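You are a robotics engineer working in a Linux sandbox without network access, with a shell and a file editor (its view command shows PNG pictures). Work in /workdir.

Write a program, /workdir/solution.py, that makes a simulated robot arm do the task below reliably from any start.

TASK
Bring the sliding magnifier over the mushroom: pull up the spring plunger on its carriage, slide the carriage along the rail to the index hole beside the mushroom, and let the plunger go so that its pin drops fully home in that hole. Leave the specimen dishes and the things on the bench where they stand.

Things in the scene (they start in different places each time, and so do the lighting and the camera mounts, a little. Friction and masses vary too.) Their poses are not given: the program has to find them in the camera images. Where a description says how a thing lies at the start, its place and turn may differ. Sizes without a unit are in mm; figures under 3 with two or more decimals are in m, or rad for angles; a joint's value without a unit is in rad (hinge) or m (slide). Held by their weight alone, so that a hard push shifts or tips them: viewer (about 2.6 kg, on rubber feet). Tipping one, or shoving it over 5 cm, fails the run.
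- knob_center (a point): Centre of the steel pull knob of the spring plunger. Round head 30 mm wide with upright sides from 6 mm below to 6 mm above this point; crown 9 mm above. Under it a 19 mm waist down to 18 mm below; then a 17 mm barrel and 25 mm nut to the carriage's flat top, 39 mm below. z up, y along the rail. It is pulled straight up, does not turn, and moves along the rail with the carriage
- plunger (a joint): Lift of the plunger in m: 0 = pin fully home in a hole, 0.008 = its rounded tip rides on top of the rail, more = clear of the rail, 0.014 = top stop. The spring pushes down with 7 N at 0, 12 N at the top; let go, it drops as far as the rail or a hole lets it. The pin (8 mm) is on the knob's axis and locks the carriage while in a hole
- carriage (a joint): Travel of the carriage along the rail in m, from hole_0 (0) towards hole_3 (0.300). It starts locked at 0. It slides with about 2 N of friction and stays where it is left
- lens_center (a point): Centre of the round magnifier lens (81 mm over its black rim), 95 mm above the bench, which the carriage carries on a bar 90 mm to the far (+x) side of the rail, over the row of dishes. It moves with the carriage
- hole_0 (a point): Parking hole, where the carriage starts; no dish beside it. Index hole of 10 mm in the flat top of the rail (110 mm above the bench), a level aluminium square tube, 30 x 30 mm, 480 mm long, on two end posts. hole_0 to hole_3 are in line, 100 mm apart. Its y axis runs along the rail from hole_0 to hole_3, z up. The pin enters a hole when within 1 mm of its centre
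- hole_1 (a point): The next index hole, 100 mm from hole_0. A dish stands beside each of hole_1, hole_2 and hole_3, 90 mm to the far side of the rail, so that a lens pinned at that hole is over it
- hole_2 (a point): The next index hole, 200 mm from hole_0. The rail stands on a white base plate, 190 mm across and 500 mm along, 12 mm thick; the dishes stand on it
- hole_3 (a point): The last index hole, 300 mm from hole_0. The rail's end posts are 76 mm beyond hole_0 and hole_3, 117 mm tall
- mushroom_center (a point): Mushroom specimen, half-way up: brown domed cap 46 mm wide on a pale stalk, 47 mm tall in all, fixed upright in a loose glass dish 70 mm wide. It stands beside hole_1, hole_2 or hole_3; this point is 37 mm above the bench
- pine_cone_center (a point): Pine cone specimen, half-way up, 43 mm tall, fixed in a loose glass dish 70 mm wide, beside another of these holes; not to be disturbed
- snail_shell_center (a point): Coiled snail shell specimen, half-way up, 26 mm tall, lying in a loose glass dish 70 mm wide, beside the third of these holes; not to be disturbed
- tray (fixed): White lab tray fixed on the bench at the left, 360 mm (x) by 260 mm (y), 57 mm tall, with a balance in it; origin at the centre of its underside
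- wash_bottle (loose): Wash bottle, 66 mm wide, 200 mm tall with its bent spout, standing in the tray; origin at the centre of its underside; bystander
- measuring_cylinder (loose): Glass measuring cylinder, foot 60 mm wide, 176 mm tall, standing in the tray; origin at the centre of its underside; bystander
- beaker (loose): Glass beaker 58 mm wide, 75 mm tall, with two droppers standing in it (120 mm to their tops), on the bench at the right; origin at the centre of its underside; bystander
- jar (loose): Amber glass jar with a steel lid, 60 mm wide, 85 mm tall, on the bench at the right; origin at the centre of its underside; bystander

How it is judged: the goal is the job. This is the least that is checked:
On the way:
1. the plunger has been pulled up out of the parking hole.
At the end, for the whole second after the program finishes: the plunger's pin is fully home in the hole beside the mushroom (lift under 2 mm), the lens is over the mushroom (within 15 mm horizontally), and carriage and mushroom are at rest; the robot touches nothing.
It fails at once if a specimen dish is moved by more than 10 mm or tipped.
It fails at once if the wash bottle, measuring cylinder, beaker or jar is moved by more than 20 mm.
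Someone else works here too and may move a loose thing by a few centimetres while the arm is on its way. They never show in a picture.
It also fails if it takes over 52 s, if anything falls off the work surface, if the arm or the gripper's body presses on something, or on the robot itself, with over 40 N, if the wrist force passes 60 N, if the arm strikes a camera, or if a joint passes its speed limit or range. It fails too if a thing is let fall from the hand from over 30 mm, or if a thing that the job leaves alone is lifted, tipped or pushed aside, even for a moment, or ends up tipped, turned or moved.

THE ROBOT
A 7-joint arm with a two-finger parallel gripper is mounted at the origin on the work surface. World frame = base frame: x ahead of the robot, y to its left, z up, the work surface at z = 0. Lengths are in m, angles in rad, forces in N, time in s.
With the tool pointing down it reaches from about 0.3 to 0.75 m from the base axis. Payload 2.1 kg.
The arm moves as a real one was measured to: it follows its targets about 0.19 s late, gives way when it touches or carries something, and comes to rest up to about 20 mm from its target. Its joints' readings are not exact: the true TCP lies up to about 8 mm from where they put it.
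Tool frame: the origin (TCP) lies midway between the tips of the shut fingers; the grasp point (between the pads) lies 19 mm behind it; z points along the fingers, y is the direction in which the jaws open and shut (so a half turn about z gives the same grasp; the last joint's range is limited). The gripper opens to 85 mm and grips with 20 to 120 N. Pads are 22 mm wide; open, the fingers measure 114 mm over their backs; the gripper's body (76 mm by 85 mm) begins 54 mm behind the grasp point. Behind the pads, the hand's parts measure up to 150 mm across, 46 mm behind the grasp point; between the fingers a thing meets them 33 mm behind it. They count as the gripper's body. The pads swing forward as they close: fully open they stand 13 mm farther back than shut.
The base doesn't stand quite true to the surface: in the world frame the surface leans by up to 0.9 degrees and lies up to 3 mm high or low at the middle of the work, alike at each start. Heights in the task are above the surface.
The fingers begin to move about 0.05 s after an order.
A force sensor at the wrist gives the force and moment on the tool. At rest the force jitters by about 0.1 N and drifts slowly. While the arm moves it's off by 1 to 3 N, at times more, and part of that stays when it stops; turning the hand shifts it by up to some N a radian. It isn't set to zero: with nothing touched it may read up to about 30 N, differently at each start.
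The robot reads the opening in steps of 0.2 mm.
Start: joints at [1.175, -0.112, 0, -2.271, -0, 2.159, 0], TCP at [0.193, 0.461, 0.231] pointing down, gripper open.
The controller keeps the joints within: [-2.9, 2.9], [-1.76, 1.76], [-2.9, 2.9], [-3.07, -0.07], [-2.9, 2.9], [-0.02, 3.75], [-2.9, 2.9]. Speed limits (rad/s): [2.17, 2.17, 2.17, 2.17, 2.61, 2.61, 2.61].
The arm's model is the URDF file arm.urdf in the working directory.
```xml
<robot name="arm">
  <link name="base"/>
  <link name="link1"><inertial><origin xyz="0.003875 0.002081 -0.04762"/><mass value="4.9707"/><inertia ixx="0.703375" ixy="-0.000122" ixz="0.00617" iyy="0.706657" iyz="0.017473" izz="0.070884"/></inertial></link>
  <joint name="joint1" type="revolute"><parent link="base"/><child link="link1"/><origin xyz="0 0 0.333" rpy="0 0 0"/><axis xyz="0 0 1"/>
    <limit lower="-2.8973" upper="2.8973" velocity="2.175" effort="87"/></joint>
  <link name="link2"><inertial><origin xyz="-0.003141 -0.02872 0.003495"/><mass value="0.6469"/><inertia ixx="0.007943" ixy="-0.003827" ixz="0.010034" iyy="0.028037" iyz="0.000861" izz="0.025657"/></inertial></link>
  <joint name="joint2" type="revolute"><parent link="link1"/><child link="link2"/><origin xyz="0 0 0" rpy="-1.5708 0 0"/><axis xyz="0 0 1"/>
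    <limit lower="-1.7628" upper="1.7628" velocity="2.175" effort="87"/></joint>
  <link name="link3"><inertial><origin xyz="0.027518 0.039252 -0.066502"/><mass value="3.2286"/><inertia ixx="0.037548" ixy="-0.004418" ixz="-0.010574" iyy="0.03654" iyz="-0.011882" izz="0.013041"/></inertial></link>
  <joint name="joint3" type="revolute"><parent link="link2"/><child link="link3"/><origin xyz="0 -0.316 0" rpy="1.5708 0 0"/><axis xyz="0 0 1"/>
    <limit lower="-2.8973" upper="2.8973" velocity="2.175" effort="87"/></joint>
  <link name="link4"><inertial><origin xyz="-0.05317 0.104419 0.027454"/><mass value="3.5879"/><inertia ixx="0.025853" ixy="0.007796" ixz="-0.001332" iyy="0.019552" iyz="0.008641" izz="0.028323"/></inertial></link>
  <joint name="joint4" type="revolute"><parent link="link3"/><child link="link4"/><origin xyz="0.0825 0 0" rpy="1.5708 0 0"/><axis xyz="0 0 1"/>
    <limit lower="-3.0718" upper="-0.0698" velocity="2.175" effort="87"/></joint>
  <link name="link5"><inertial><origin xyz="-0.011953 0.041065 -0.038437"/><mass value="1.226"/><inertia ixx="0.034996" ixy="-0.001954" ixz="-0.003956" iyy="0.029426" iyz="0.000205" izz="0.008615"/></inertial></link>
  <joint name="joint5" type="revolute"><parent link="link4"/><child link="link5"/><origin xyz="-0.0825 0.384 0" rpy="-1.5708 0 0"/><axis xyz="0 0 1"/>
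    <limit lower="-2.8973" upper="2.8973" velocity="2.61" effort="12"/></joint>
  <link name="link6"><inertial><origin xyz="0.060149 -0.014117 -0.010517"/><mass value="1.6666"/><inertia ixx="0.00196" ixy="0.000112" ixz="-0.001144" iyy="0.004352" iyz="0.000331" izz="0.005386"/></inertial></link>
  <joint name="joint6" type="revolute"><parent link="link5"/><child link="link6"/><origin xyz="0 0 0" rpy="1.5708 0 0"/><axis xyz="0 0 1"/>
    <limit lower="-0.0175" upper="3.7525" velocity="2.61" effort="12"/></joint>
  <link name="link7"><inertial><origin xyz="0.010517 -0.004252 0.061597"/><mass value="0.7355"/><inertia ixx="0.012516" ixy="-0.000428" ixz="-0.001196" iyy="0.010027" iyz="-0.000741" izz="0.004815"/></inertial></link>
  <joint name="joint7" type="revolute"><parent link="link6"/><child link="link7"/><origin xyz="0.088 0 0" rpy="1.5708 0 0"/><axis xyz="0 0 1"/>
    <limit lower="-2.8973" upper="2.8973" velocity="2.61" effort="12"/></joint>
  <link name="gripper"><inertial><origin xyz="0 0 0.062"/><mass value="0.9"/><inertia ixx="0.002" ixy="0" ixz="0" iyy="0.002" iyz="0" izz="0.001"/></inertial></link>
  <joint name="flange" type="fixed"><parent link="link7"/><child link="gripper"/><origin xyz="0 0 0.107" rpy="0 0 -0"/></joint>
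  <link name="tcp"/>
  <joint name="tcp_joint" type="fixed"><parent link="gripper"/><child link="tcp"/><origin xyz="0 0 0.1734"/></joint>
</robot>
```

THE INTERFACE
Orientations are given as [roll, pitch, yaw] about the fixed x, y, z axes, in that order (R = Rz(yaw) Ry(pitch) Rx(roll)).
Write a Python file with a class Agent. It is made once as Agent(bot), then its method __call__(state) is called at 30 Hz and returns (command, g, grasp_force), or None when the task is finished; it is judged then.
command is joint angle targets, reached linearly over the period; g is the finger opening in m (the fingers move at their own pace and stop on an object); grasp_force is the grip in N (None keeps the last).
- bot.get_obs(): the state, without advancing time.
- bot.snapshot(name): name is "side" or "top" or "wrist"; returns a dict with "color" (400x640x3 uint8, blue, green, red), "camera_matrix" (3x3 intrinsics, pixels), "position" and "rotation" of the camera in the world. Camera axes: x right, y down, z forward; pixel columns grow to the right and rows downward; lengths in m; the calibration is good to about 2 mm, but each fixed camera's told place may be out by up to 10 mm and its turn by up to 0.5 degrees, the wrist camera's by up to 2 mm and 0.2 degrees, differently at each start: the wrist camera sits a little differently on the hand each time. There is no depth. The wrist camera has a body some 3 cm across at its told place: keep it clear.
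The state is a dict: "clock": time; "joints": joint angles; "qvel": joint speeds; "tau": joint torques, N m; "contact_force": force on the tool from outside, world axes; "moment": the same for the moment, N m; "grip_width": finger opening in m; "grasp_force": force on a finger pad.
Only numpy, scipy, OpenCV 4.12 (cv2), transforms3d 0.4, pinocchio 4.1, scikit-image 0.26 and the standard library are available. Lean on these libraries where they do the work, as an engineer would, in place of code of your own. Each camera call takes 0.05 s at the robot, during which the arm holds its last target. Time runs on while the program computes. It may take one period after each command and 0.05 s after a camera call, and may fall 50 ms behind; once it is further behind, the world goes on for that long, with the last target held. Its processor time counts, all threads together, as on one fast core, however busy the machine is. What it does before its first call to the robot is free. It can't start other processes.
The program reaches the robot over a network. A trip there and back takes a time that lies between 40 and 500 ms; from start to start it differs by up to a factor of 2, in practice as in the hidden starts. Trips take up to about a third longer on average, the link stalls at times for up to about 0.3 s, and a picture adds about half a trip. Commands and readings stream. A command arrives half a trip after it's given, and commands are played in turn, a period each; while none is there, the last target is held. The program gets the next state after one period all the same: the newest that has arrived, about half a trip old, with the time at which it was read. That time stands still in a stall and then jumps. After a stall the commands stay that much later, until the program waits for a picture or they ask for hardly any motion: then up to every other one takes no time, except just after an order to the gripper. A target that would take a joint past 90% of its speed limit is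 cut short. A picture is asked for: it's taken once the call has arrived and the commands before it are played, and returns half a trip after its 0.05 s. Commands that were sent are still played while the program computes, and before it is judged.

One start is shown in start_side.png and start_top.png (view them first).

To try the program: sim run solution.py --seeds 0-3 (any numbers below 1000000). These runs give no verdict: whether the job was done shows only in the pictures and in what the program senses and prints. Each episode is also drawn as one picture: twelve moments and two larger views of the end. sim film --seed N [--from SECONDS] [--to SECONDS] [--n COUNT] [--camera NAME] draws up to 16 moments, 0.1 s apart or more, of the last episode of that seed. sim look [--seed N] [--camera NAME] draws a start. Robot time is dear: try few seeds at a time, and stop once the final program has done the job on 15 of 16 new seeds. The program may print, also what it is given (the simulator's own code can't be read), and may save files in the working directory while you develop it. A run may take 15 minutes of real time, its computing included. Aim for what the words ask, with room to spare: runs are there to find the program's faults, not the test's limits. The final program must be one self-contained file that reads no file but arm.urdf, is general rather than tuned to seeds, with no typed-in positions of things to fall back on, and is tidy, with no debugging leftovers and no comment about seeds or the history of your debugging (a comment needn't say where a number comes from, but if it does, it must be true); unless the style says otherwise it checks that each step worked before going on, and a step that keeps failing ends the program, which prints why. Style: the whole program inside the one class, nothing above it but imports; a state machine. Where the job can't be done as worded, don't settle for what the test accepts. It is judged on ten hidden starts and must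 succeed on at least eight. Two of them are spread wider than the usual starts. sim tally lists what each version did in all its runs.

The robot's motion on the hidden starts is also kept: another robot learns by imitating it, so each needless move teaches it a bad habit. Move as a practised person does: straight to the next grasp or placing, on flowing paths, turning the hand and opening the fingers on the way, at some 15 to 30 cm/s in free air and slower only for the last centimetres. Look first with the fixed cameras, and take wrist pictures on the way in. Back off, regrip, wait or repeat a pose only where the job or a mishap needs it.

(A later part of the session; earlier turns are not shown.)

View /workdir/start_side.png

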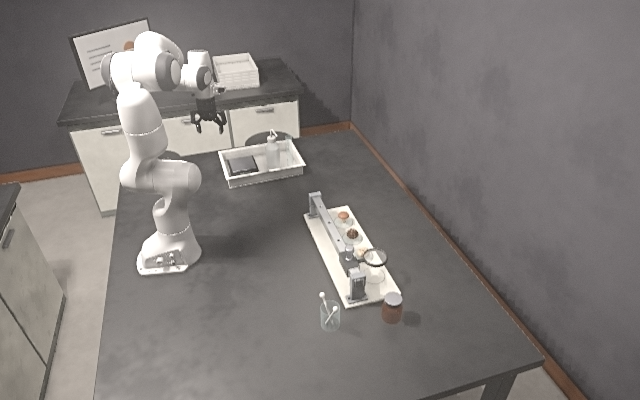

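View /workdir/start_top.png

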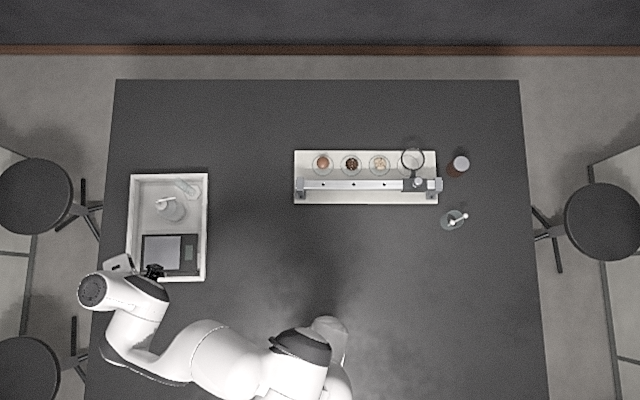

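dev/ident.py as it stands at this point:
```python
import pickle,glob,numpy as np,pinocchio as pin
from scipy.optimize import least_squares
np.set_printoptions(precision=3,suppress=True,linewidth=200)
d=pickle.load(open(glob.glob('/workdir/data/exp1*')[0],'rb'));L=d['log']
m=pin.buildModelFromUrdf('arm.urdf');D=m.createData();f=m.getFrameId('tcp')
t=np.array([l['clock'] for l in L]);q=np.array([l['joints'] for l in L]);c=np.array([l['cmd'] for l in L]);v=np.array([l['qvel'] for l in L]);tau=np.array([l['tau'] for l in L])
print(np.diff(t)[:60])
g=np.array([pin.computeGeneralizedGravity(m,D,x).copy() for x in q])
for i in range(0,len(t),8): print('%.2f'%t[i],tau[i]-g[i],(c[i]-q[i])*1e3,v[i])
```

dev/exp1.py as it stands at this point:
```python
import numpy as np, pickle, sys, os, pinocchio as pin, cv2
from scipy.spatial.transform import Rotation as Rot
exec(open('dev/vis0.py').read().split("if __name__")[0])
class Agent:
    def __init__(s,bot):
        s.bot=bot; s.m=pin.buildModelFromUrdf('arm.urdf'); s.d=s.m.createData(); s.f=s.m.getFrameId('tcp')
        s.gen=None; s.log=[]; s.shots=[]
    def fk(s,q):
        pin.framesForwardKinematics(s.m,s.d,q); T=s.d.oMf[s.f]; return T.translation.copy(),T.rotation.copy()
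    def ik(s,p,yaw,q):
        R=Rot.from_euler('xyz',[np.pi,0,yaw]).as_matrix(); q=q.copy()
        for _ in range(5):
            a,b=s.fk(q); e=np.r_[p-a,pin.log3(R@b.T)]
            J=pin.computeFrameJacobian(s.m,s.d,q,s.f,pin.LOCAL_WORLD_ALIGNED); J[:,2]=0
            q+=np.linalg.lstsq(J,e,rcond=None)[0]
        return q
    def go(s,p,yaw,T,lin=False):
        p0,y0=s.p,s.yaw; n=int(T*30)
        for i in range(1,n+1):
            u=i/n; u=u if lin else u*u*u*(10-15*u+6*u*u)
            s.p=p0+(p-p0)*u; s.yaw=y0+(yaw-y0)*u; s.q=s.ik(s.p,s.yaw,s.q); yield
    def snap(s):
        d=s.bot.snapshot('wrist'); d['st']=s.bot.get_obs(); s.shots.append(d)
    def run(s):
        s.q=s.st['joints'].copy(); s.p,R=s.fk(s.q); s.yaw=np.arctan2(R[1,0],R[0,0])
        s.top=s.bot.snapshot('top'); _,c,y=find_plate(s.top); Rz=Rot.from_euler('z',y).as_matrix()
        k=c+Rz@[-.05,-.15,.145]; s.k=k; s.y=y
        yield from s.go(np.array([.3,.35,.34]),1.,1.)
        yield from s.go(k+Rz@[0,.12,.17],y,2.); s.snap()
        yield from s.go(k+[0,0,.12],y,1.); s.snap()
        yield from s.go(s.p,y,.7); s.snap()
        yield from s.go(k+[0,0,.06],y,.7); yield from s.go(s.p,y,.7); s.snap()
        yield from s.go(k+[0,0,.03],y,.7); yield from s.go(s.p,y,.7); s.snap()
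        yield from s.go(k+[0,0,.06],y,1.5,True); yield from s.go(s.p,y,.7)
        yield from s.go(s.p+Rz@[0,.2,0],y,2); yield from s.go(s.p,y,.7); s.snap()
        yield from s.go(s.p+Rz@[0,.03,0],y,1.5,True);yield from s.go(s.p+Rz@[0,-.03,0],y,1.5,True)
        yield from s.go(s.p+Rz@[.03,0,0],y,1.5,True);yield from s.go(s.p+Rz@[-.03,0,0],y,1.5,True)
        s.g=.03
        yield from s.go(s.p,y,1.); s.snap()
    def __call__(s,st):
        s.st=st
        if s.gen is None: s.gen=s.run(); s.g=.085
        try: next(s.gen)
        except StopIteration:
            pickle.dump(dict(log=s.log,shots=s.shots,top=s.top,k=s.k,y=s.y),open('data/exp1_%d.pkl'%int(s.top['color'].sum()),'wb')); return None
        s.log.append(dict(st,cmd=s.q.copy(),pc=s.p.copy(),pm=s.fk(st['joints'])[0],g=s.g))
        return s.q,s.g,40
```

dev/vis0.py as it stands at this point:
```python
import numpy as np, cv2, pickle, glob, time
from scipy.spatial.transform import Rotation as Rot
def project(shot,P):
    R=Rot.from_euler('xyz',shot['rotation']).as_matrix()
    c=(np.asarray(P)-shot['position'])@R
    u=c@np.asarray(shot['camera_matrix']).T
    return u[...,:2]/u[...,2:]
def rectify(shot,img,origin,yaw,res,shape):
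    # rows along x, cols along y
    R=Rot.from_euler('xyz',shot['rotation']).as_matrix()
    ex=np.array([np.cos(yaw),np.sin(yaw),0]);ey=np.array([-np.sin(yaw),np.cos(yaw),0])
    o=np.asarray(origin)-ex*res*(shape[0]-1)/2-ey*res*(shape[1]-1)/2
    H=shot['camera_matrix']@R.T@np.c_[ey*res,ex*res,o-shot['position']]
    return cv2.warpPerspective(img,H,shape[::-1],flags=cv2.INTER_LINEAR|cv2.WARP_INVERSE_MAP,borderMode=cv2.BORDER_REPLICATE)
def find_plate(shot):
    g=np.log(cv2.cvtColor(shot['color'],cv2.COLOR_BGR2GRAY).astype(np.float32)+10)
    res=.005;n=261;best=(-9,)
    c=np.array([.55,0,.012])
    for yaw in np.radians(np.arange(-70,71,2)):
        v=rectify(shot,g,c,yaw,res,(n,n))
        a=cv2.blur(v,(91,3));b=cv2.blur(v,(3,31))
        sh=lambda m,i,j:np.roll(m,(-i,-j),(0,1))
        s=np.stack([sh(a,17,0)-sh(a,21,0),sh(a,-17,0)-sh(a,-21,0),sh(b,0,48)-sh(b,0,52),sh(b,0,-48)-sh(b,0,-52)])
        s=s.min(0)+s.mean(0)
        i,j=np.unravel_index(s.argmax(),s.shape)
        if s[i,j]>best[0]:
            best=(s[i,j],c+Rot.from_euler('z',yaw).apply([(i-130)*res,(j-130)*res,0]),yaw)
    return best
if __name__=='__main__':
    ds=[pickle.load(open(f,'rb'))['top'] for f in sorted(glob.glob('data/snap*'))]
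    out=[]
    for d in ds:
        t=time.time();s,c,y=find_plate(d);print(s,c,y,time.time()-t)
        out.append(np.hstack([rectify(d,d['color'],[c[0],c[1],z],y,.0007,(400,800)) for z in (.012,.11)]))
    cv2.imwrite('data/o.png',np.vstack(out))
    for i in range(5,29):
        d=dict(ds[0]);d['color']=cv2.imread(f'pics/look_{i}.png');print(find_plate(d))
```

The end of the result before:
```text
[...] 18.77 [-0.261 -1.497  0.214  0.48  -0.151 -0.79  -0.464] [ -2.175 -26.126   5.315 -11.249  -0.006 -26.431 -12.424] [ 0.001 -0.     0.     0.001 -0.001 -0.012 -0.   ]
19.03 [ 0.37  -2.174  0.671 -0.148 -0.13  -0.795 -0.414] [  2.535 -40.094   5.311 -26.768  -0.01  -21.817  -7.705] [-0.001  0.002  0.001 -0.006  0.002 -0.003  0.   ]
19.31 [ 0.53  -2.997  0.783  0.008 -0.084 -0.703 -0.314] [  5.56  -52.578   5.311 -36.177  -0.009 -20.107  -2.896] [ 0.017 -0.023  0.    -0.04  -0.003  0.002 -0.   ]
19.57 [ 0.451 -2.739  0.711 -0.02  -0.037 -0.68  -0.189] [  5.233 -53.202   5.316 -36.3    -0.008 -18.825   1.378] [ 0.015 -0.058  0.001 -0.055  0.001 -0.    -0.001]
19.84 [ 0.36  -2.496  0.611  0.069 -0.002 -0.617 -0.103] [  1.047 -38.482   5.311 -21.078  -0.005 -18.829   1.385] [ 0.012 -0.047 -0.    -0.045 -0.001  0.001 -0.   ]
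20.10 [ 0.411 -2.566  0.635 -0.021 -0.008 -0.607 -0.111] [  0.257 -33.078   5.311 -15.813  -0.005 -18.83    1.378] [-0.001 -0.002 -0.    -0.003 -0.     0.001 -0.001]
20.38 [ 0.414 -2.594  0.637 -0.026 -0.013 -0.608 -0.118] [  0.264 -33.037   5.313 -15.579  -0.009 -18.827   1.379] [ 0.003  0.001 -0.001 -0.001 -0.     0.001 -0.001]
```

```bash
cd /workdir; cat >> dev/ident.py <<'E'
print('-----')
for fr in ('tcp','gripper'):
  J=np.array([pin.computeFrameJacobian(m,D,x,m.getFrameId(fr),pin.LOCAL_WORLD_ALIGNED).copy() for x in q])
  for dl in (.06,.08,.1,.12,.14,.16,.18):
    segs=[(0.6,3.1),(3.8,4.4),(5.7,6.7),(7.3,8.3),(8.9,13.3),(14,20.5)]
    idx=np.concatenate([np.where((t>a)&(t<b))[0] for a,b in segs])
    ts=np.convolve(np.r_[t[0],t,t[-1]],[1/3]*3,'valid')
    cd=np.array([np.interp(t-dl,ts,c[:,j]) for j in range(7)]).T
    A=[];b=[]
    for i in idx:
        e=cd[i]-q[i];Jv=J[i,:3];Jw=J[i,3:]
        A.append(np.c_[np.diag(e),Jv.T@Jv@e,Jw.T@Jw@e,-np.diag(v[i]),-Jv.T@Jv@v[i],-Jw.T@Jw@v[i]]);b.append(tau[i]-g[i])
    A=np.vstack(A);b=np.concatenate(b);x=np.linalg.lstsq(A,b,rcond=None)[0]
    print(fr,dl,np.std(A@x-b),x)
E
python dev/ident.py | sed -n '/-----/,$p'
```

```text
-----
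tcp 0.06 0.49303834268557495 [  17.674   36.141   43.511   22.393 1617.821   20.034   16.334  153.946   -3.86     4.361    5.985    9.015    5.663  -38.795    3.395    3.1     27.826   -0.891]
tcp 0.08 0.45551578242537416 [  20.407   38.697   43.359   24.414 1341.966   20.86    17.246  170.774   -3.096    4.695    6.623    9.859    6.252  -34.302    3.47     3.197   28.975   -0.676]
tcp 0.1 0.41314959011338803 [ 23.705  41.318  43.004  26.263 934.672  21.592  17.914 191.378  -1.903   5.039   7.224  10.738   6.721 -29.383   3.5     3.212  30.226  -0.4  ]
tcp 0.12 0.37103964505544995 [ 27.297  43.878  42.384  28.002 401.213  22.072  18.15  213.101  -0.286   5.303   7.726  11.424   7.039 -24.186   3.438   3.098  30.904  -0.086]
tcp 0.14 0.3309343321263372 [  31.255   46.231   41.53    29.389 -295.731   22.306   17.888  236.967    1.78     5.487    8.102   11.989    7.176  -18.695    3.303    2.87    31.124    0.241]
tcp 0.16 0.3016312988339472 [   35.096    48.397    40.516    30.471 -1008.975    22.288    17.189   259.619     4.044     5.485     8.33     12.264     7.111   -13.165     3.082     2.546    30.232     0.518]
tcp 0.18 0.29083031502479645 [   38.371    50.396    39.543    31.09  -1602.568    22.137    16.262   279.409     6.161     5.248     8.396    12.277     6.831    -7.641     2.802     2.177    28.097     0.687]
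gripper 0.06 0.46310384149233874 [  16.01    28.507   43.402   24.172 5953.443   22.291   16.727  167.261   -3.937    3.969    4.903   18.06     6.248    1.479    3.516    3.049   29.265   -0.744]
gripper 0.08 0.4236793926301365 [  18.98    30.443   42.662   26.206 5713.54    23.245   17.396  184.187   -2.731    4.381    5.558   18.774    6.757    3.416    3.559    3.103   30.215   -0.432]
gripper 0.1 0.3780780104481773 [  22.687   32.246   41.57    28.003 5293.346   24.114   17.723  205.306   -0.967    4.832    6.17    19.57     7.113    5.18     3.547    3.064   31.334   -0.049]
gripper 0.12 0.33148165045804123 [  26.883   33.89    40.121   29.554 4687.784   24.717   17.529  228.004    1.316    5.227    6.696   20.2      7.269    6.647    3.428    2.889   31.946    0.367]
gripper 0.14 0.2845458623795578 [  31.688   35.099   38.285   30.6   3871.515   25.066   16.698  253.868    4.196    5.56     7.092   20.744    7.197    7.926    3.226    2.591   32.245    0.793]
gripper 0.16 0.24748136687069186 [  36.583   36.03    36.219   31.168 2951.679   25.128   15.328  279.484    7.365    5.706    7.364   20.997    6.886    9.075    2.927    2.2     31.521    1.149]
gripper 0.18 0.23129331821639806 [  41.048   36.772   34.186   31.162 2067.57    25.012   13.663  303.09    10.422    5.594    7.508   20.96     6.359   10.31     2.563    1.779   29.585    1.363]
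```

```bash
cd /workdir; cat > dev/ident2.py <<'E'
exec(open('dev/ident.py').read().split('print(np.diff')[0])
g=np.array([pin.computeGeneralizedGravity(m,D,x).copy() for x in q])
segs=[(0.6,3.1),(3.8,4.4),(5.7,6.7),(7.3,8.3),(8.9,13.3),(14,20.5)]
ids=[np.where((t>a)&(t<b))[0] for a,b in segs]
N=np.arange(len(t))
for fr in ('tcp','gripper'):
  J=np.array([pin.computeFrameJacobian(m,D,x,m.getFrameId(fr),pin.LOCAL_WORLD_ALIGNED).copy() for x in q])
  def fit(dl,show=False):
    A=[];b=[]
    for idx,dd in zip(ids,dl):
      t0=np.median(t[idx]-idx/30)
      for i in idx:
        k=(t[i]-dd-t0)*30
        e=np.array([np.interp(k,N,c[:,j]) for j in range(7)])-q[i];Jv=J[i,:3];Jw=J[i,3:]
        A.append(np.c_[np.diag(e),Jv.T@Jv@e,Jw.T@Jw@e,-np.diag(v[i]),-Jv.T@Jv@v[i],-Jw.T@Jw@v[i]]);b.append(tau[i]-g[i])
    A=np.vstack(A);b=np.concatenate(b);A[:,4]=0;A[:,13]=0;x=np.linalg.lstsq(A,b,rcond=None)[0]
    if show:
        r=(A@x-b).reshape(-1,7);print(fr,dl,r.std(0),r.mean(0),x);print(r[::25])
    return A@x-b
  r=least_squares(fit,[.18]*6,diff_step=1e-2);fit(r.x,True)
E
python dev/ident2.py
```

```text
tcp [0.186 0.172 0.156 0.147 0.175 0.196] [0.334 0.194 0.269 0.286 0.17  0.22  0.121] [ 0.069  0.096  0.042 -0.219 -0.01  -0.029  0.094] [ 39.742  51.17   39.124  32.876  -0.     21.746  14.426 299.621   9.196   5.178   8.404   9.963   7.876  -0.      2.841   2.16   29.615   0.819]
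[[-0.488 -0.41  -0.126  0.027 -0.365 -0.229  0.018]
 [-0.325  0.324 -0.47  -0.189  0.126  0.034  0.149]
 [ 0.652  0.363  0.677 -0.325  0.07  -0.43   0.396]
 [ 0.01   0.065  0.079 -0.059 -0.336  0.112 -0.019]
 [-0.007  0.409 -0.105  0.163 -0.021 -0.03   0.072]
 [ 0.002  0.192 -0.106  0.052 -0.008  0.073  0.072]
 [ 0.019 -0.149 -0.097  0.195  0.004  0.078  0.08 ]
 [ 0.028 -0.167 -0.065 -0.35   0.016 -0.06   0.088]
 [ 0.003  0.031 -0.091 -0.451  0.009 -0.055  0.081]
 [-0.016  0.04  -0.34  -0.388  0.233  0.004  0.093]
 [ 0.146  0.219  0.    -0.148  0.074  0.299 -0.118]
 [ 0.14   0.207  0.125 -0.135  0.049  0.139  0.067]
 [-0.014  0.158 -0.015 -0.146  0.062  0.166  0.047]
 [ 0.333  0.241  0.292 -0.107 -0.005  0.128  0.061]
 [ 0.429  0.132  0.407 -0.389 -0.118 -0.148  0.061]
 [ 0.301  0.227  0.32  -0.242 -0.122 -0.069  0.051]
 [ 0.301  0.187  0.344  0.034 -0.124  0.244  0.044]
 [ 0.162  0.084  0.127 -0.433  0.038 -0.148  0.089]
 [ 0.066  0.131 -0.016 -0.733  0.141 -0.41   0.096]
 [-0.038  0.112 -0.073 -0.595  0.112 -0.304  0.103]]
gripper [0.188 0.174 0.165 0.159 0.177 0.175] [0.348 0.167 0.226 0.123 0.067 0.059 0.096] [ 0.092  0.1    0.027 -0.033  0.024  0.01   0.086] [ 43.14   35.647  32.408  30.839  -0.     24.525  10.838 328.758  14.427   5.491   7.186  17.191   6.659  -0.      2.506   1.651  31.548   1.493]
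[[-0.669 -0.365 -0.219  0.229  0.009 -0.069  0.09 ]
 [-0.119  0.304 -0.289  0.056 -0.005  0.076  0.093]
 [ 0.617  0.317  0.586  0.143  0.296  0.203  0.331]
 [-0.032  0.044 -0.137 -0.158  0.023  0.021  0.055]
 [ 0.136  0.172 -0.054 -0.137  0.012  0.089  0.058]
 [ 0.124 -0.003 -0.072 -0.072  0.013  0.062  0.057]
 [ 0.117 -0.049 -0.084 -0.063  0.013 -0.008  0.064]
 [ 0.134 -0.044 -0.014 -0.037  0.012 -0.026  0.068]
 [ 0.119  0.106 -0.046 -0.158  0.015 -0.003  0.063]
 [ 0.086  0.122 -0.359 -0.145 -0.048  0.008  0.05 ]
 [ 0.125  0.166 -0.004 -0.023 -0.025 -0.026 -0.069]
 [ 0.097  0.218  0.08  -0.016 -0.016 -0.014  0.076]
 [ 0.052  0.187  0.003  0.012 -0.013 -0.01   0.068]
 [ 0.156  0.221  0.137 -0.018 -0.004 -0.007  0.076]
 [ 0.253  0.079  0.25  -0.017  0.016  0.049  0.074]
 [ 0.233  0.279  0.261  0.096  0.009  0.029  0.051]
 [ 0.238  0.249  0.306  0.119  0.008 -0.01   0.044]
 [ 0.276  0.001  0.209 -0.119  0.009  0.016  0.07 ]
 [ 0.21   0.056  0.082 -0.245  0.002  0.044  0.069]
 [ 0.026  0.092 -0.045 -0.09   0.001  0.063  0.08 ]]
```

```bash
cd /workdir; cat > dev/ident3.py <<'E'
exec(open('dev/ident.py').read().split('print(np.diff')[0])
g=np.array([pin.computeGeneralizedGravity(m,D,x).copy() for x in q])
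segs=[(0.6,3.1),(3.8,4.4),(5.7,6.7),(7.3,8.3),(8.9,13.3),(14,20.5)]
ids=[np.where((t>a)&(t<b))[0] for a,b in segs]
N=np.arange(len(t))
J=np.array([pin.computeFrameJacobian(m,D,x,m.getFrameId('gripper'),pin.LOCAL_WORLD_ALIGNED).copy() for x in q])
Kq=np.diag([40,30,50,25,35,25,10.]);Kx=np.diag([400,400,400,15,15,15.]);Dq=np.diag([4,6,5,5,3,2,1.]);Dx=np.diag([37,37,37,2,2,2.])
for idx in ids:
  t0=np.median(t[idx]-idx/30)
  for i in idx[::6]:
    K=Kq+J[i].T@Kx@J[i];Dm=Dq+J[i].T@Dx@J[i]
    ce=q[i]+np.linalg.solve(K,tau[i]-g[i]+Dm@v[i])
    w=np.arange(max(0,i-15),i+1,.1);cc=np.array([np.interp(w,N,c[:,j]) for j in range(7)]).T
    k=np.argmin(np.linalg.norm(cc-ce,axis=1))
    print('%.2f lag %.3f'%(t[i],t[i]-t0-w[k]/30),K@(ce-cc[k]))
E
python dev/ident3.py
```

```text
0.62 lag 0.208 [ 0.279  0.04   0.202 -0.221  0.002 -0.017 -0.074]
0.82 lag 0.220 [ 0.087 -0.303 -0.236 -0.044 -0.019 -0.022 -0.066]
1.02 lag 0.227 [-0.243 -0.502 -0.746  0.229 -0.055  0.005 -0.025]
1.23 lag 0.233 [-0.119 -0.451 -0.589  0.205 -0.056  0.01  -0.026]
1.43 lag 0.270 [ 0.006 -0.227 -0.175 -0.018 -0.006 -0.022 -0.068]
1.62 lag 0.180 [ 0.059 -0.139 -0.038 -0.082  0.009 -0.039 -0.094]
1.82 lag 0.183 [ 0.092 -0.143 -0.253 -0.108  0.001 -0.046 -0.032]
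2.02 lag 0.190 [-0.307 -0.26  -0.866 -0.042 -0.026 -0.072  0.097]
2.23 lag 0.193 [-0.608 -0.209 -1.38   0.031 -0.084 -0.077  0.184]
2.42 lag 0.197 [-0.879  0.019 -1.774  0.016 -0.114 -0.036  0.293]
2.62 lag 0.200 [-1.028  0.179 -1.934  0.091 -0.115  0.023  0.342]
2.82 lag 0.198 [-0.603  0.228 -1.469  0.13  -0.063  0.041  0.239]
3.02 lag 0.200 [-0.374  0.119 -0.96  -0.013 -0.031  0.02   0.102]
3.81 lag 0.180 [ 0.008 -0.009 -0.221  0.005  0.    -0.04  -0.044]
4.01 lag 0.187 [-0.064  0.136 -0.572 -0.125 -0.047 -0.063 -0.059]
4.21 lag 0.193 [-0.16   0.226 -0.78  -0.174 -0.069 -0.091 -0.066]
5.71 lag 0.177 [-0.178  0.141 -0.294 -0.07   0.001 -0.035 -0.063]
5.91 lag 0.180 [-0.144  0.253 -0.269 -0.108 -0.008 -0.071 -0.074]
6.12 lag 0.198 [-0.186  0.335 -0.279 -0.222  0.01  -0.104 -0.056]
6.31 lag 0.280 [-0.208  0.11  -0.292 -0.074  0.008 -0.039 -0.062]
6.51 lag 0.300 [-0.162  0.088 -0.239 -0.027 -0.014 -0.007 -0.073]
7.33 lag 0.175 [-0.174  0.099 -0.259 -0.045  0.001 -0.027 -0.059]
7.53 lag 0.180 [-0.176  0.173 -0.246 -0.092  0.005 -0.063 -0.062]
7.73 lag 0.200 [-0.177  0.17  -0.26  -0.152  0.006 -0.076 -0.06 ]
7.92 lag 0.295 [-0.22   0.062 -0.265 -0.041 -0.007 -0.024 -0.056]
8.13 lag 0.000 [-0.175  0.132 -0.247 -0.107 -0.003 -0.043 -0.066]
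8.92 lag 0.180 [-0.171  0.086 -0.258 -0.039  0.006 -0.024 -0.071]
9.12 lag 0.177 [-0.135  0.107 -0.226 -0.037  0.005 -0.03  -0.079]
9.31 lag 0.175 [-0.112  0.073 -0.196 -0.026 -0.008 -0.02  -0.072]
9.45 lag 0.177 [-0.172  0.089 -0.244 -0.034  0.007 -0.022 -0.068]
9.71 lag 0.222 [-0.167  0.086 -0.25  -0.046  0.007 -0.031 -0.061]
9.91 lag 0.225 [-0.154  0.069 -0.248 -0.036  0.003 -0.021 -0.063]
10.12 lag 0.230 [-0.171  0.072 -0.229 -0.022  0.004 -0.015 -0.062]
10.32 lag 0.343 [-0.14   0.064 -0.203 -0.033  0.001 -0.02  -0.069]
10.51 lag 0.192 [-0.163  0.107 -0.258 -0.06  -0.003 -0.028 -0.069]
10.71 lag 0.392 [-0.169  0.123 -0.258 -0.09   0.01  -0.042 -0.068]
10.92 lag 0.500 [-0.115  0.077 -0.223 -0.049 -0.006 -0.014 -0.066]
11.11 lag 0.215 [ 0.092  0.102 -0.1   -0.056  0.027 -0.029 -0.041]
11.32 lag 0.197 [ 0.08   0.13  -0.086 -0.09   0.022 -0.053 -0.036]
11.52 lag 0.197 [ 0.133  0.098  0.172  0.02   0.04  -0.02  -0.045]
11.71 lag 0.198 [ 0.13   0.135  0.252  0.016  0.052 -0.01  -0.036]
11.91 lag 0.198 [ 0.132  0.123  0.292  0.042  0.05  -0.004 -0.04 ]
12.12 lag 0.200 [ 0.093  0.061  0.266  0.052  0.055  0.02  -0.031]
12.32 lag 0.203 [ 0.115  0.073  0.229  0.003  0.037 -0.007 -0.043]
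12.52 lag 0.213 [ 0.142  0.048  0.165 -0.02   0.022  0.004 -0.041]
12.72 lag 0.257 [ 0.12   0.017  0.032  0.022  0.021  0.007 -0.043]
12.91 lag 0.392 [ 0.044  0.064 -0.087 -0.038  0.015 -0.031 -0.038]
13.12 lag 0.500 [-0.18   0.008 -0.229 -0.091 -0.    -0.027 -0.065]
14.04 lag 0.230 [ 0.065  0.044 -0.01   0.028  0.01  -0.013 -0.051]
14.24 lag 0.233 [ 0.071  0.075 -0.012  0.     0.01  -0.018 -0.051]
14.43 lag 0.238 [ 0.104  0.039  0.001  0.021  0.013 -0.013 -0.055]
14.64 lag 0.233 [ 0.097  0.052  0.014  0.015  0.009 -0.005 -0.054]
14.83 lag 0.242 [ 0.096  0.038  0.014  0.021  0.015 -0.015 -0.053]
15.04 lag 0.227 [ 0.062  0.079  0.002 -0.007  0.011 -0.019 -0.046]
15.23 lag 0.112 [ 0.12   0.082  0.046 -0.021  0.015 -0.015 -0.053]
15.44 lag 0.130 [ 0.016  0.045 -0.096  0.016  0.005 -0.01  -0.046]
15.63 lag 0.125 [ 0.049  0.087 -0.053 -0.053  0.005 -0.027 -0.037]
15.83 lag 0.125 [ 0.1    0.047 -0.039 -0.015 -0.003 -0.017 -0.053]
16.04 lag 0.133 [ 0.057  0.071 -0.079 -0.04   0.006 -0.029 -0.046]
16.24 lag 0.133 [ 0.077  0.09  -0.069 -0.035  0.016 -0.028 -0.05 ]
16.40 lag 0.132 [ 0.05   0.056 -0.087 -0.022  0.01  -0.016 -0.043]
16.63 lag 0.168 [ 0.088  0.071 -0.051 -0.038  0.013 -0.021 -0.044]
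16.84 lag 0.220 [-0.157 -0.03  -0.209 -0.033 -0.005 -0.004 -0.071]
17.04 lag 0.220 [-0.121  0.032 -0.189 -0.104  0.    -0.044 -0.069]
17.23 lag 0.215 [-0.136  0.016 -0.193 -0.091 -0.01  -0.031 -0.073]
17.44 lag 0.220 [-0.153 -0.009 -0.232 -0.056 -0.012 -0.007 -0.068]
17.64 lag 0.220 [-0.131 -0.02  -0.186 -0.048  0.004 -0.015 -0.07 ]
17.83 lag 0.225 [-0.183 -0.021 -0.235 -0.032  0.014  0.003 -0.063]
18.04 lag 0.227 [-0.185  0.006 -0.24  -0.076 -0.007 -0.021 -0.07 ]
18.24 lag 0.230 [-0.195  0.009 -0.239 -0.068 -0.007 -0.013 -0.066]
18.43 lag 0.218 [-0.199  0.029 -0.227 -0.096  0.005 -0.014 -0.063]
18.64 lag 0.217 [-0.175  0.04  -0.186 -0.121  0.012 -0.046 -0.068]
18.83 lag 0.215 [-0.24  -0.006 -0.252 -0.079  0.009 -0.031 -0.067]
19.03 lag 0.218 [-0.194  0.041 -0.211 -0.102 -0.001 -0.031 -0.061]
19.24 lag 0.223 [-0.187  0.038 -0.203 -0.111 -0.001 -0.05  -0.062]
19.44 lag 0.227 [-0.207  0.016 -0.219 -0.086 -0.    -0.036 -0.052]
19.64 lag 0.223 [-0.199  0.033 -0.215 -0.106  0.003 -0.048 -0.056]
19.84 lag 0.310 [-0.172 -0.016 -0.203 -0.069 -0.002 -0.034 -0.066]
20.04 lag 0.420 [-0.213  0.036 -0.261 -0.092 -0.009 -0.04  -0.06 ]
20.23 lag 0.432 [-0.236  0.048 -0.251 -0.113 -0.004 -0.04  -0.056]
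20.44 lag 0.500 [-0.195  0.048 -0.235 -0.128 -0.002 -0.048 -0.073]
```

```bash
cd /workdir; cat > dev/ident4.py <<'E'
exec(open('dev/ident3.py').read().split('for idx in ids')[0])
from scipy.signal import savgol_filter
a=np.zeros_like(v);U=np.zeros_like(v);ok=np.zeros(len(t),bool);MA=np.zeros_like(v)
for idx,dd in zip(ids,[.19,.18,.175,.175,.185,.18]):
  t0=np.median(t[idx]-idx/30)
  tt,ii=np.unique(t[idx],return_index=True)
  for j in range(7): a[idx,j]=np.interp(t[idx],tt,np.gradient(v[idx[ii],j],tt))
  for i in idx:
    K=Kq+J[i].T@Kx@J[i];Dm=Dq+J[i].T@Dx@J[i]
    k=(t[i]-dd-t0)*30
    U[i]=K@(np.array([np.interp(k,N,c[:,j]) for j in range(7)])-q[i])-Dm@v[i]
    MA[i]=pin.rnea(m,D,q[i],v[i],a[i])-g[i];ok[i]=True
for name,Y in (('model',U),('tau',tau-g)):
 for j in range(7):
  s=ok&(abs(v[:,j])>.012)
  if s.sum()<10: continue
  A=np.c_[np.sign(v[s,j]),np.ones(s.sum()),v[s,j],a[s,j]];b=(Y-MA)[s,j]
  x=np.linalg.lstsq(A,b,rcond=None)[0];print(name,j+1,s.sum(),x,np.std(A@x-b))
i=400;K=Kq+J[i].T@Kx@J[i];Jt=pin.computeFrameJacobian(m,D,q[i],f,pin.LOCAL_WORLD_ALIGNED)[:3]
print(np.linalg.inv(Jt@np.linalg.inv(K)@Jt.T)); print(Jt)
from scipy.spatial.transform import Rotation as Rot
for s in d['shots']:
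    pin.framesForwardKinematics(m,D,s['st']['joints']);T=D.oMf[f]
    print(T.rotation.T@(s['position']-T.translation)*1e3,Rot.from_matrix(T.rotation.T@Rot.from_euler('xyz',s['rotation']).as_matrix()).as_euler('xyz'),s['st']['clock'],list(s))
E
python dev/ident4.py
```

```text
model 1 270 [ 1.092 -0.362  0.091  0.098] 0.5258710298807989
model 2 252 [ 1.039 -1.542  1.257  0.274] 0.2865725859124287
model 3 40 [-0.042  0.202 38.793  0.841] 0.6998993982967381
model 4 265 [0.969 1.064 0.289 0.069] 0.1858014273034311
model 6 142 [ 0.671 -0.054  0.669  0.064] 0.03774315149601413
model 7 198 [ 0.532  0.031 -0.093  0.024] 0.08546821792872444
tau 1 270 [ 0.945 -0.437 -0.454  0.029] 0.08333128872825613
tau 2 252 [ 1.017 -1.449  0.483  0.136] 0.13550590817045255
tau 3 40 [ 0.479  0.236  2.738 -0.097] 0.05761391346648553
tau 4 265 [ 0.93   0.959 -0.352  0.048] 0.07739759610891776
tau 6 142 [ 0.707 -0.067  0.103  0.043] 0.012416840142278193
tau 7 198 [ 0.537 -0.011 -0.037  0.039] 0.027843013145184843
[[ 476.489   -2.349 -183.402]
 [  -2.349  414.993    7.655]
 [-183.402    7.655  595.611]]
[[ 0.021 -0.121  0.02   0.445  0.007  0.279 -0.   ]
 [ 0.486  0.005  0.464 -0.02   0.166 -0.012 -0.   ]
 [-0.    -0.486  0.     0.448  0.     0.093 -0.   ]]
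[ -86.071   21.065 -143.047] [-0.331  0.    -1.581] 3.4083 ['color', 'camera_matrix', 'position', 'rotation', 'st']
[ -83.165   16.547 -145.087] [-0.33  -0.001 -1.571] 4.5667 ['color', 'camera_matrix', 'position', 'rotation', 'st']
[ -83.45    21.422 -142.823] [-0.33  -0.    -1.571] 5.4167 ['color', 'camera_matrix', 'position', 'rotation', 'st']
[ -83.449   21.424 -142.822] [-0.33  -0.    -1.571] 6.9667 ['color', 'camera_matrix', 'position', 'rotation', 'st']
[ -83.449   21.424 -142.822] [-0.33  -0.    -1.571] 8.5167 ['color', 'camera_matrix', 'position', 'rotation', 'st']
[ -83.448   21.419 -142.824] [-0.33  -0.    -1.571] 13.575 ['color', 'camera_matrix', 'position', 'rotation', 'st']
[ -83.445   21.426 -142.823] [-0.33  -0.    -1.571] 20.7333 ['color', 'camera_matrix', 'position', 'rotation', 'st']
```

```bash
cd /workdir; cat > dev/vis1.py <<'E'
exec(open('dev/vis0.py').read().split("if __name__")[0])
from scipy.optimize import least_squares
np.set_printoptions(precision=2,suppress=True,linewidth=200)
d=pickle.load(open(glob.glob('/workdir/data/exp1*')[0],'rb'))
k,y=d['k'],d['y'];Rz=Rot.from_euler('z',y).as_matrix();h0=k.copy();h0[2]=.11
out=[]
for s in d['shots']:
    g=cv2.cvtColor(s['color'],cv2.COLOR_BGR2GRAY).astype(np.float32)
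    uv=[];idx=[]
    for i in (1,2,3):
        u=project(s,h0+Rz@[0,.1*i,0])
        if u[0]>625: continue
        b=cv2.GaussianBlur(g,(0,0),3)-cv2.GaussianBlur(g,(0,0),6);x0,y0=int(u[0])-22,int(u[1])-14
        w=b[y0:y0+29,x0:x0+45];j,ii=np.unravel_index(w.argmin(),w.shape);cx,cy=x0+ii,y0+j
        p=g[cy-9:cy+10,cx-9:cx+10];bg=np.percentile(p,70);W=np.clip((.7*bg-p)/(.4*bg),0,1);M=cv2.moments(W.astype(np.float32))
        uv.append([cx-9+M['m10']/M['m00'],cy-9+M['m01']/M['m00']]);idx.append(i)
    uv=np.array(uv);idx=np.array(idx)
    def res(x,free):
        dv=np.array([-np.sin(x[3]),np.cos(x[3]),x[4]])
        return np.r_[(project(s,x[:3]+.1*idx[:,None]*dv)-uv).ravel(),x[4]*(1e-3 if free else 1e4)]
    for free in (0,1):
        r=least_squares(res,np.r_[h0,y,0],args=(free,));print(free,len(idx),r.x[:3]*1e3,np.degrees(r.x[3:]),r.fun[:-1])
    out.append(rectify(s,s['color'],h0+Rz@[.03,.15,0],y,.0007,(300,800)))
out.append(out[0]*0)
cv2.imwrite('data/o.png',np.vstack([np.hstack(out[2*i:2*i+2]) for i in range(4)]))
cv2.imwrite('data/o2.png',cv2.resize(d['shots'][4]['color'][120:340,200:620],None,fx=3.5,fy=3.5,interpolation=cv2.INTER_CUBIC))
print(h0,np.degrees(y))
E
python dev/vis1.py
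```

View /workdir/data/o.png

View /workdir/data/o2.png

```text
0 3 [ 379.71 -216.95  112.06] [-29.81  -0.  ] [ 0.   -0.03 -0.    0.05  0.   -0.03]
1 3 [ 379.69 -216.94  112.12] [-29.82  -0.01] [ 0.   -0.03 -0.    0.05  0.   -0.03]
0 3 [ 377.91 -216.35  109.33] [-29.63  -0.  ] [ 0.08  0.04 -0.16 -0.09  0.08  0.05]
1 3 [ 376.71 -216.69  112.65] [-29.75  -0.48] [ 0.    0.05 -0.   -0.1   0.    0.05]
0 3 [ 377.51 -216.42  109.67] [-29.64  -0.  ] [ 0.08 -0.04 -0.15  0.07  0.08 -0.03]
1 3 [ 376.33 -216.78  112.84] [-29.76  -0.45] [-0.   -0.03  0.    0.07 -0.   -0.03]
0 2 [ 378.33 -214.38  109.26] [-29.52   0.  ] [0. 0. 0. 0.]
1 2 [ 378.33 -214.38  109.26] [-29.52  -0.  ] [0. 0. 0. 0.]
0 2 [ 378.26 -213.95  109.79] [-29.45  -0.  ] [0. 0. 0. 0.]
1 2 [ 378.26 -213.95  109.79] [-29.45   0.  ] [0. 0. 0. 0.]
0 3 [ 380.99 -213.96  113.41] [-29.59   0.  ] [-0.04 -0.1   0.08  0.22 -0.04 -0.12]
1 3 [ 381.14 -214.12  112.81] [-29.53   0.16] [ 0.   -0.11 -0.    0.22  0.   -0.11]
0 3 [ 380.8  -214.14  113.05] [-29.67  -0.  ] [ 0.02 -0.08 -0.05  0.16  0.02 -0.08]
1 3 [ 380.73 -214.05  113.38] [-29.7   -0.09] [-0.   -0.08  0.    0.16 -0.   -0.08]
[ 0.38 -0.2   0.11] -29.999999999999996
```

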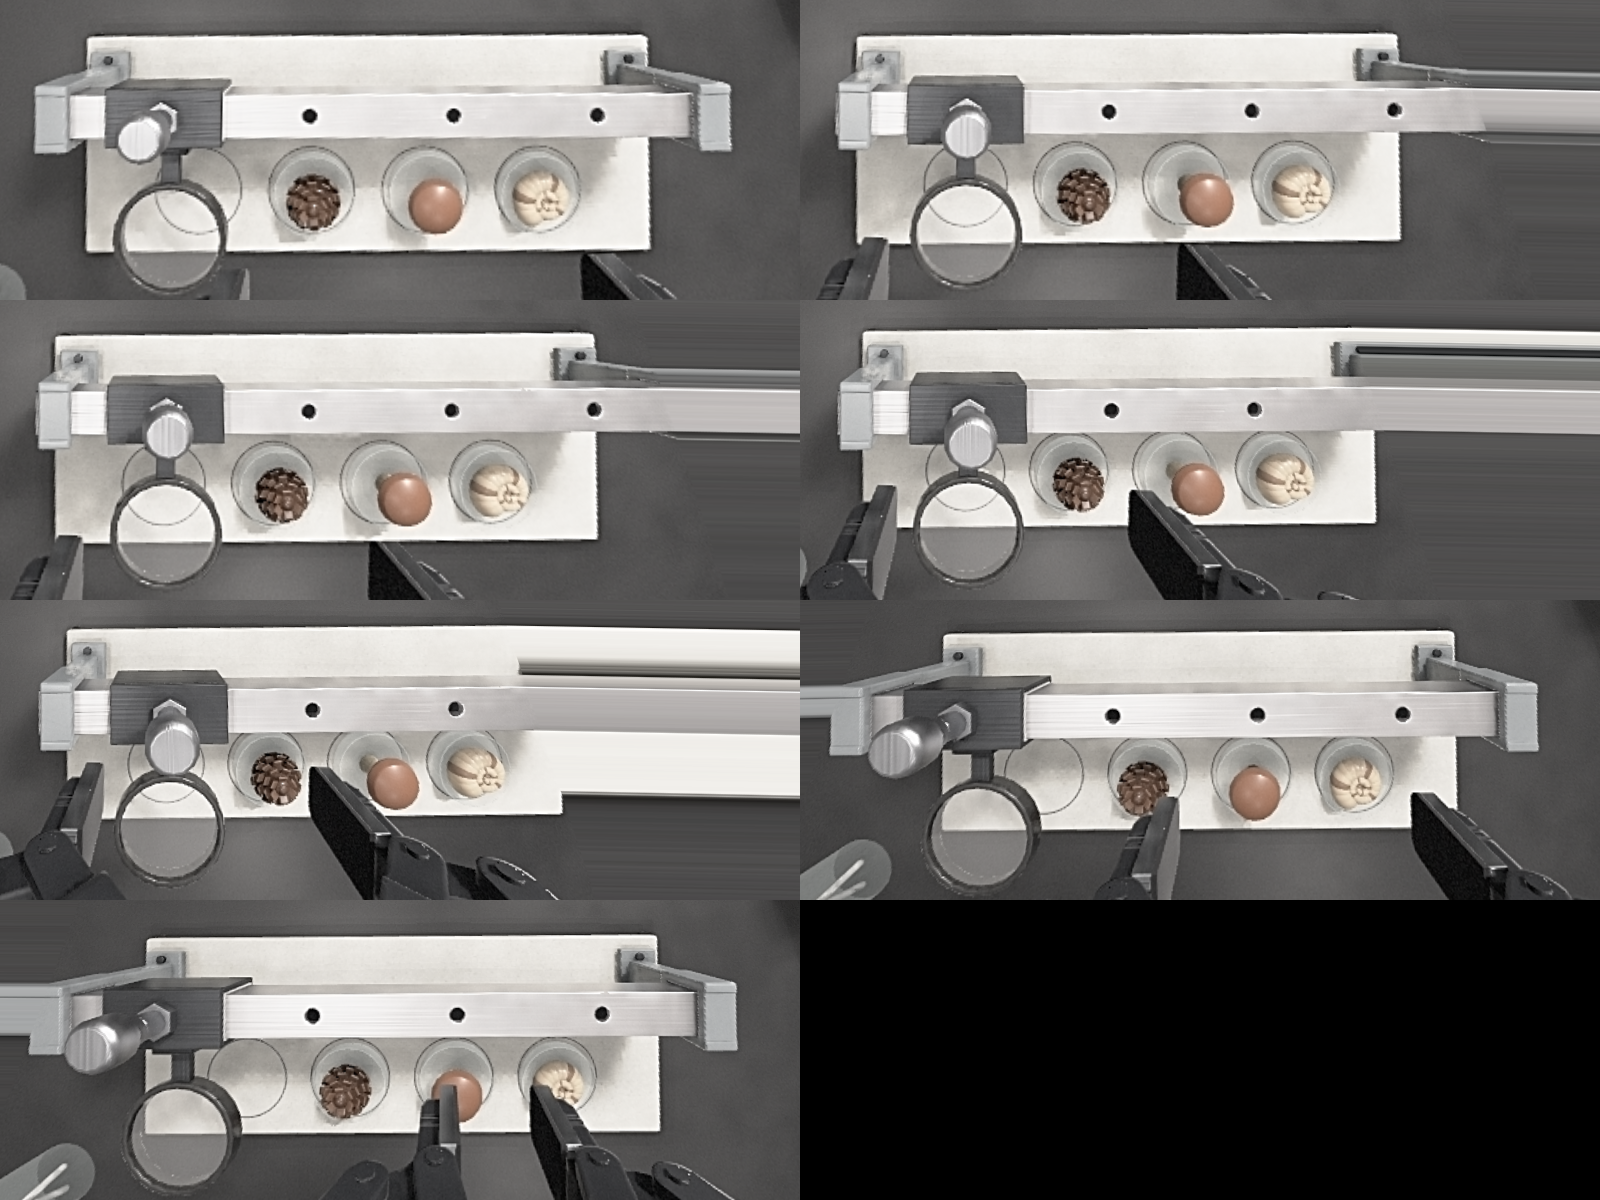

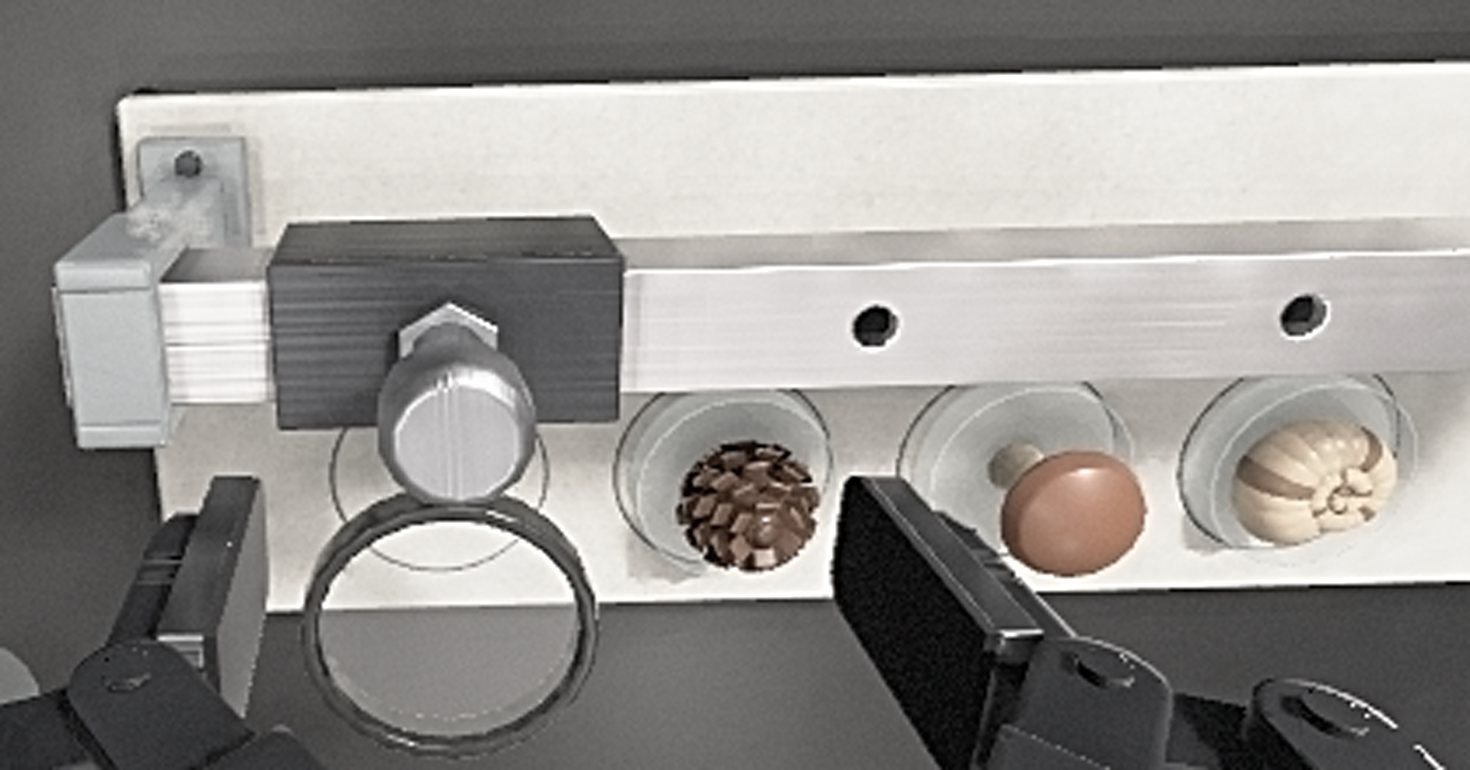

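```bash
cd /workdir; cat > dev/vis2.py <<'E'
exec(open('dev/vis0.py').read().split("if __name__")[0])
from scipy.optimize import least_squares
from scipy.ndimage import map_coordinates,gaussian_filter1d
np.set_printoptions(precision=2,suppress=True,linewidth=200)
d=pickle.load(open(glob.glob('/workdir/data/exp1*')[0],'rb'))
def T(x,P): return x[:3]+Rot.from_euler('xyz',x[3:6]).apply(P)
def edges(s,g,x,P,N,w):
    u=project(s,T(x,P));n=project(s,T(x,P+N*1e-3))-u;n/=np.linalg.norm(n,axis=1)[:,None]
    o=np.arange(-w,w+.01,.1);S=u[:,None]+o[None,:,None]*n[:,None]
    pr=gaussian_filter1d(map_coordinates(g,[S[...,1],S[...,0]],order=1,cval=np.nan),6,axis=1,order=1)*10
    ok=np.isfinite(pr).all(1);pr[~ok]=0;k=pr.argmax(1);ok&=pr.max(1)>25
    return P[ok],n[ok],S[np.arange(len(P)),k][ok]
for si,s in enumerate(d['shots']):
    g=cv2.cvtColor(s['color'],cv2.COLOR_BGR2GRAY).astype(np.float32)
    x=np.array([.379,-.215,.112,0,0,np.radians(-29.6)])
    for mode in ('near','near','plate','plate'):
        cam=Rot.from_euler('xyz',x[3:]).inv().apply(s['position']-x[:3])
        P=[];N=[]
        for i in (1,2,3):
            a=np.arctan2(.1*i-cam[1],-cam[0])+np.pi+np.linspace(-1.5,1.5,21);n=np.c_[np.cos(a),np.sin(a),0*a]
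            P.append([0,.1*i,0]+.005*n);N.append(n)
        E=[edges(s,g,x,np.vstack(P),np.vstack(N),4)]
        if mode=='plate':
            yy=np.linspace(-.09,.39,40);xx=np.linspace(-.04,.14,15)
            for P,n in ((np.c_[-.045+0*yy,yy,-.098+0*yy],[1,0,0]),(np.c_[.145+0*yy,yy,-.098+0*yy],[-1,0,0]),(np.c_[xx,-.1+0*xx,-.098+0*xx],[0,1,0]),(np.c_[xx,.4+0*xx,-.098+0*xx],[0,-1,0])):
                E.append(edges(s,g,x,P,np.tile(n,(len(P),1)),5))
        P,n,u=[np.vstack(e) for e in zip(*E)]
        f=lambda x:np.r_[((project(s,T(x,P))-u)*n).sum(1),x[4]*(100 if mode=='near' else 0)]
        r=least_squares(f,x,loss='cauchy',f_scale=.3);x=r.x
        print(si,mode,x[:3]*1e3,np.degrees(x[3:]),np.median(abs(r.fun)).round(2),[len(e[0]) for e in E],cam*1e3)
def ray(s,u): return Rot.from_euler('xyz',s['rotation']).apply(np.linalg.solve(s['camera_matrix'],[*u,1]))
a,b=d['shots'][4],d['shots'][5]
for ua,ub in (((200+455/3.5-.36,120+433/3.5-.36),(60,218)),):
    print(least_squares(lambda p:np.r_[project(a,p)-ua,project(b,p)-ub],[.38,-.2,.16]).x*1e3)
cv2.imwrite('data/o2.png',cv2.resize(b['color'][150:280,0:200],None,fx=6,fy=6,interpolation=cv2.INTER_CUBIC))
E
python dev/vis2.py
```

```text
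0 near [ 379.69 -216.63  115.33] [ -0.29  -0.01 -29.81] 0.16 [63] [-94.84 105.28 352.5 ]
0 near [ 379.53 -216.87  113.55] [ -0.18  -0.   -29.83] 0.09 [63] [-96.6  104.22 349.72]
0 plate [ 379.52 -216.84  113.23] [ -0.12  -0.48 -29.84] 0.1 [63, 40, 39, 11, 10] [-96.64 105.16 351.28]
0 plate [ 379.59 -216.83  112.99] [ -0.11  -0.48 -29.83] 0.11 [63, 40, 39, 11, 10] [-93.67 105.49 352.3 ]
1 near [ 377.44 -216.72  111.39] [ -0.15  -0.01 -29.7 ] 0.18 [63] [-83.53  -1.74 308.66]
1 near [ 376.47 -216.62  113.22] [ -0.5   -0.   -29.79] 0.08 [63] [-82.96  -0.42 309.29]
1 plate [ 376.86 -216.37  111.77] [ -0.3   -0.38 -29.78] 0.11 [63, 40, 40, 10, 10] [-82.12  -2.05 307.44]
1 plate [ 376.96 -216.39  111.87] [ -0.34  -0.31 -29.76] 0.11 [63, 40, 39, 10, 10] [-80.31  -1.37 309.43]
2 near [ 377.5  -216.91  111.29] [ -0.12  -0.01 -29.62] 0.16 [63] [-83.99  -6.69 305.54]
2 near [ 376.84 -216.65  112.22] [ -0.36   0.   -29.68] 0.08 [63] [-83.57  -4.95 306.26]
2 plate [ 376.79 -216.42  111.65] [ -0.27  -0.33 -29.75] 0.1 [63, 40, 40, 10, 11] [-82.94  -6.24 305.28]
2 plate [ 376.81 -216.44  111.86] [ -0.33  -0.29 -29.74] 0.1 [63, 40, 40, 10, 10] [-80.99  -6.03 306.33]
3 near [ 397.98 -209.89   63.75] [  9.74  -0.   -26.36] 0.1 [42] [-88.07  -6.52 246.  ]
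3 near [ 380.73 -214.02  103.06] [  1.4   -0.01 -29.15] 0.09 [42] [-103.04   35.44  292.47]
3 plate [ 376.98 -215.36  112.98] [ -0.4   -0.02 -29.39] 0.17 [42, 38, 33, 5, 0] [-89.12  -1.28 255.06]
3 plate [ 376.66 -214.95  112.3 ] [ -0.24  -0.27 -29.66] 0.14 [42, 38, 35, 8, 7] [-86.43  -6.59 245.01]
4 near [ 391.37 -211.04   83.32] [  5.38  -0.   -27.4 ] 0.07 [42] [-88.39  -6.45 217.24]
4 near [ 378.89 -213.8   108.48] [  0.36  -0.01 -29.33] 0.07 [42] [-97.72  10.83 246.  ]
4 plate [ 376.78 -214.45  112.76] [ -0.33  -0.14 -29.52] 0.16 [42, 36, 32, 8, 0] [-87.7   -5.64 220.82]
4 plate [ 376.58 -214.31  112.63] [ -0.3   -0.24 -29.63] 0.15 [42, 36, 34, 6, 0] [-85.67  -6.97 216.66]
5 near [ 380.93 -214.46  113.26] [  0.07  -0.01 -29.73] 0.2 [63] [-87.97 184.44 240.84]
5 near [ 381.2 -214.2  112.3] [  0.27   0.   -29.58] 0.07 [63] [-89.75 183.12 239.37]
5 plate [ 380.95 -213.94  113.65] [ -0.02  -0.5  -29.62] 0.16 [63, 40, 34, 7, 9] [-89.43 183.82 239.68]
5 plate [ 380.8  -213.84  113.85] [ -0.05  -0.48 -29.66] 0.16 [63, 40, 34, 7, 8] [-87.1  182.43 240.04]
6 near [ 380.44 -214.37  112.87] [  0.18  -0.01 -29.82] 0.25 [63] [-78.2  192.32 240.26]
6 near [ 380.75 -214.08  113.  ] [  0.06   0.   -29.68] 0.11 [63] [-79.83 191.5  238.8 ]
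6 plate [ 380.84 -214.09  113.38] [ -0.01  -0.56 -29.64] 0.13 [63, 40, 32, 10, 9] [-79.56 190.79 239.05]
6 plate [ 380.84 -214.09  113.29] [ -0.01  -0.52 -29.65] 0.13 [63, 40, 32, 11, 9] [-77.16 190.54 239.66]
[ 377.3  -214.15  161.01]
```

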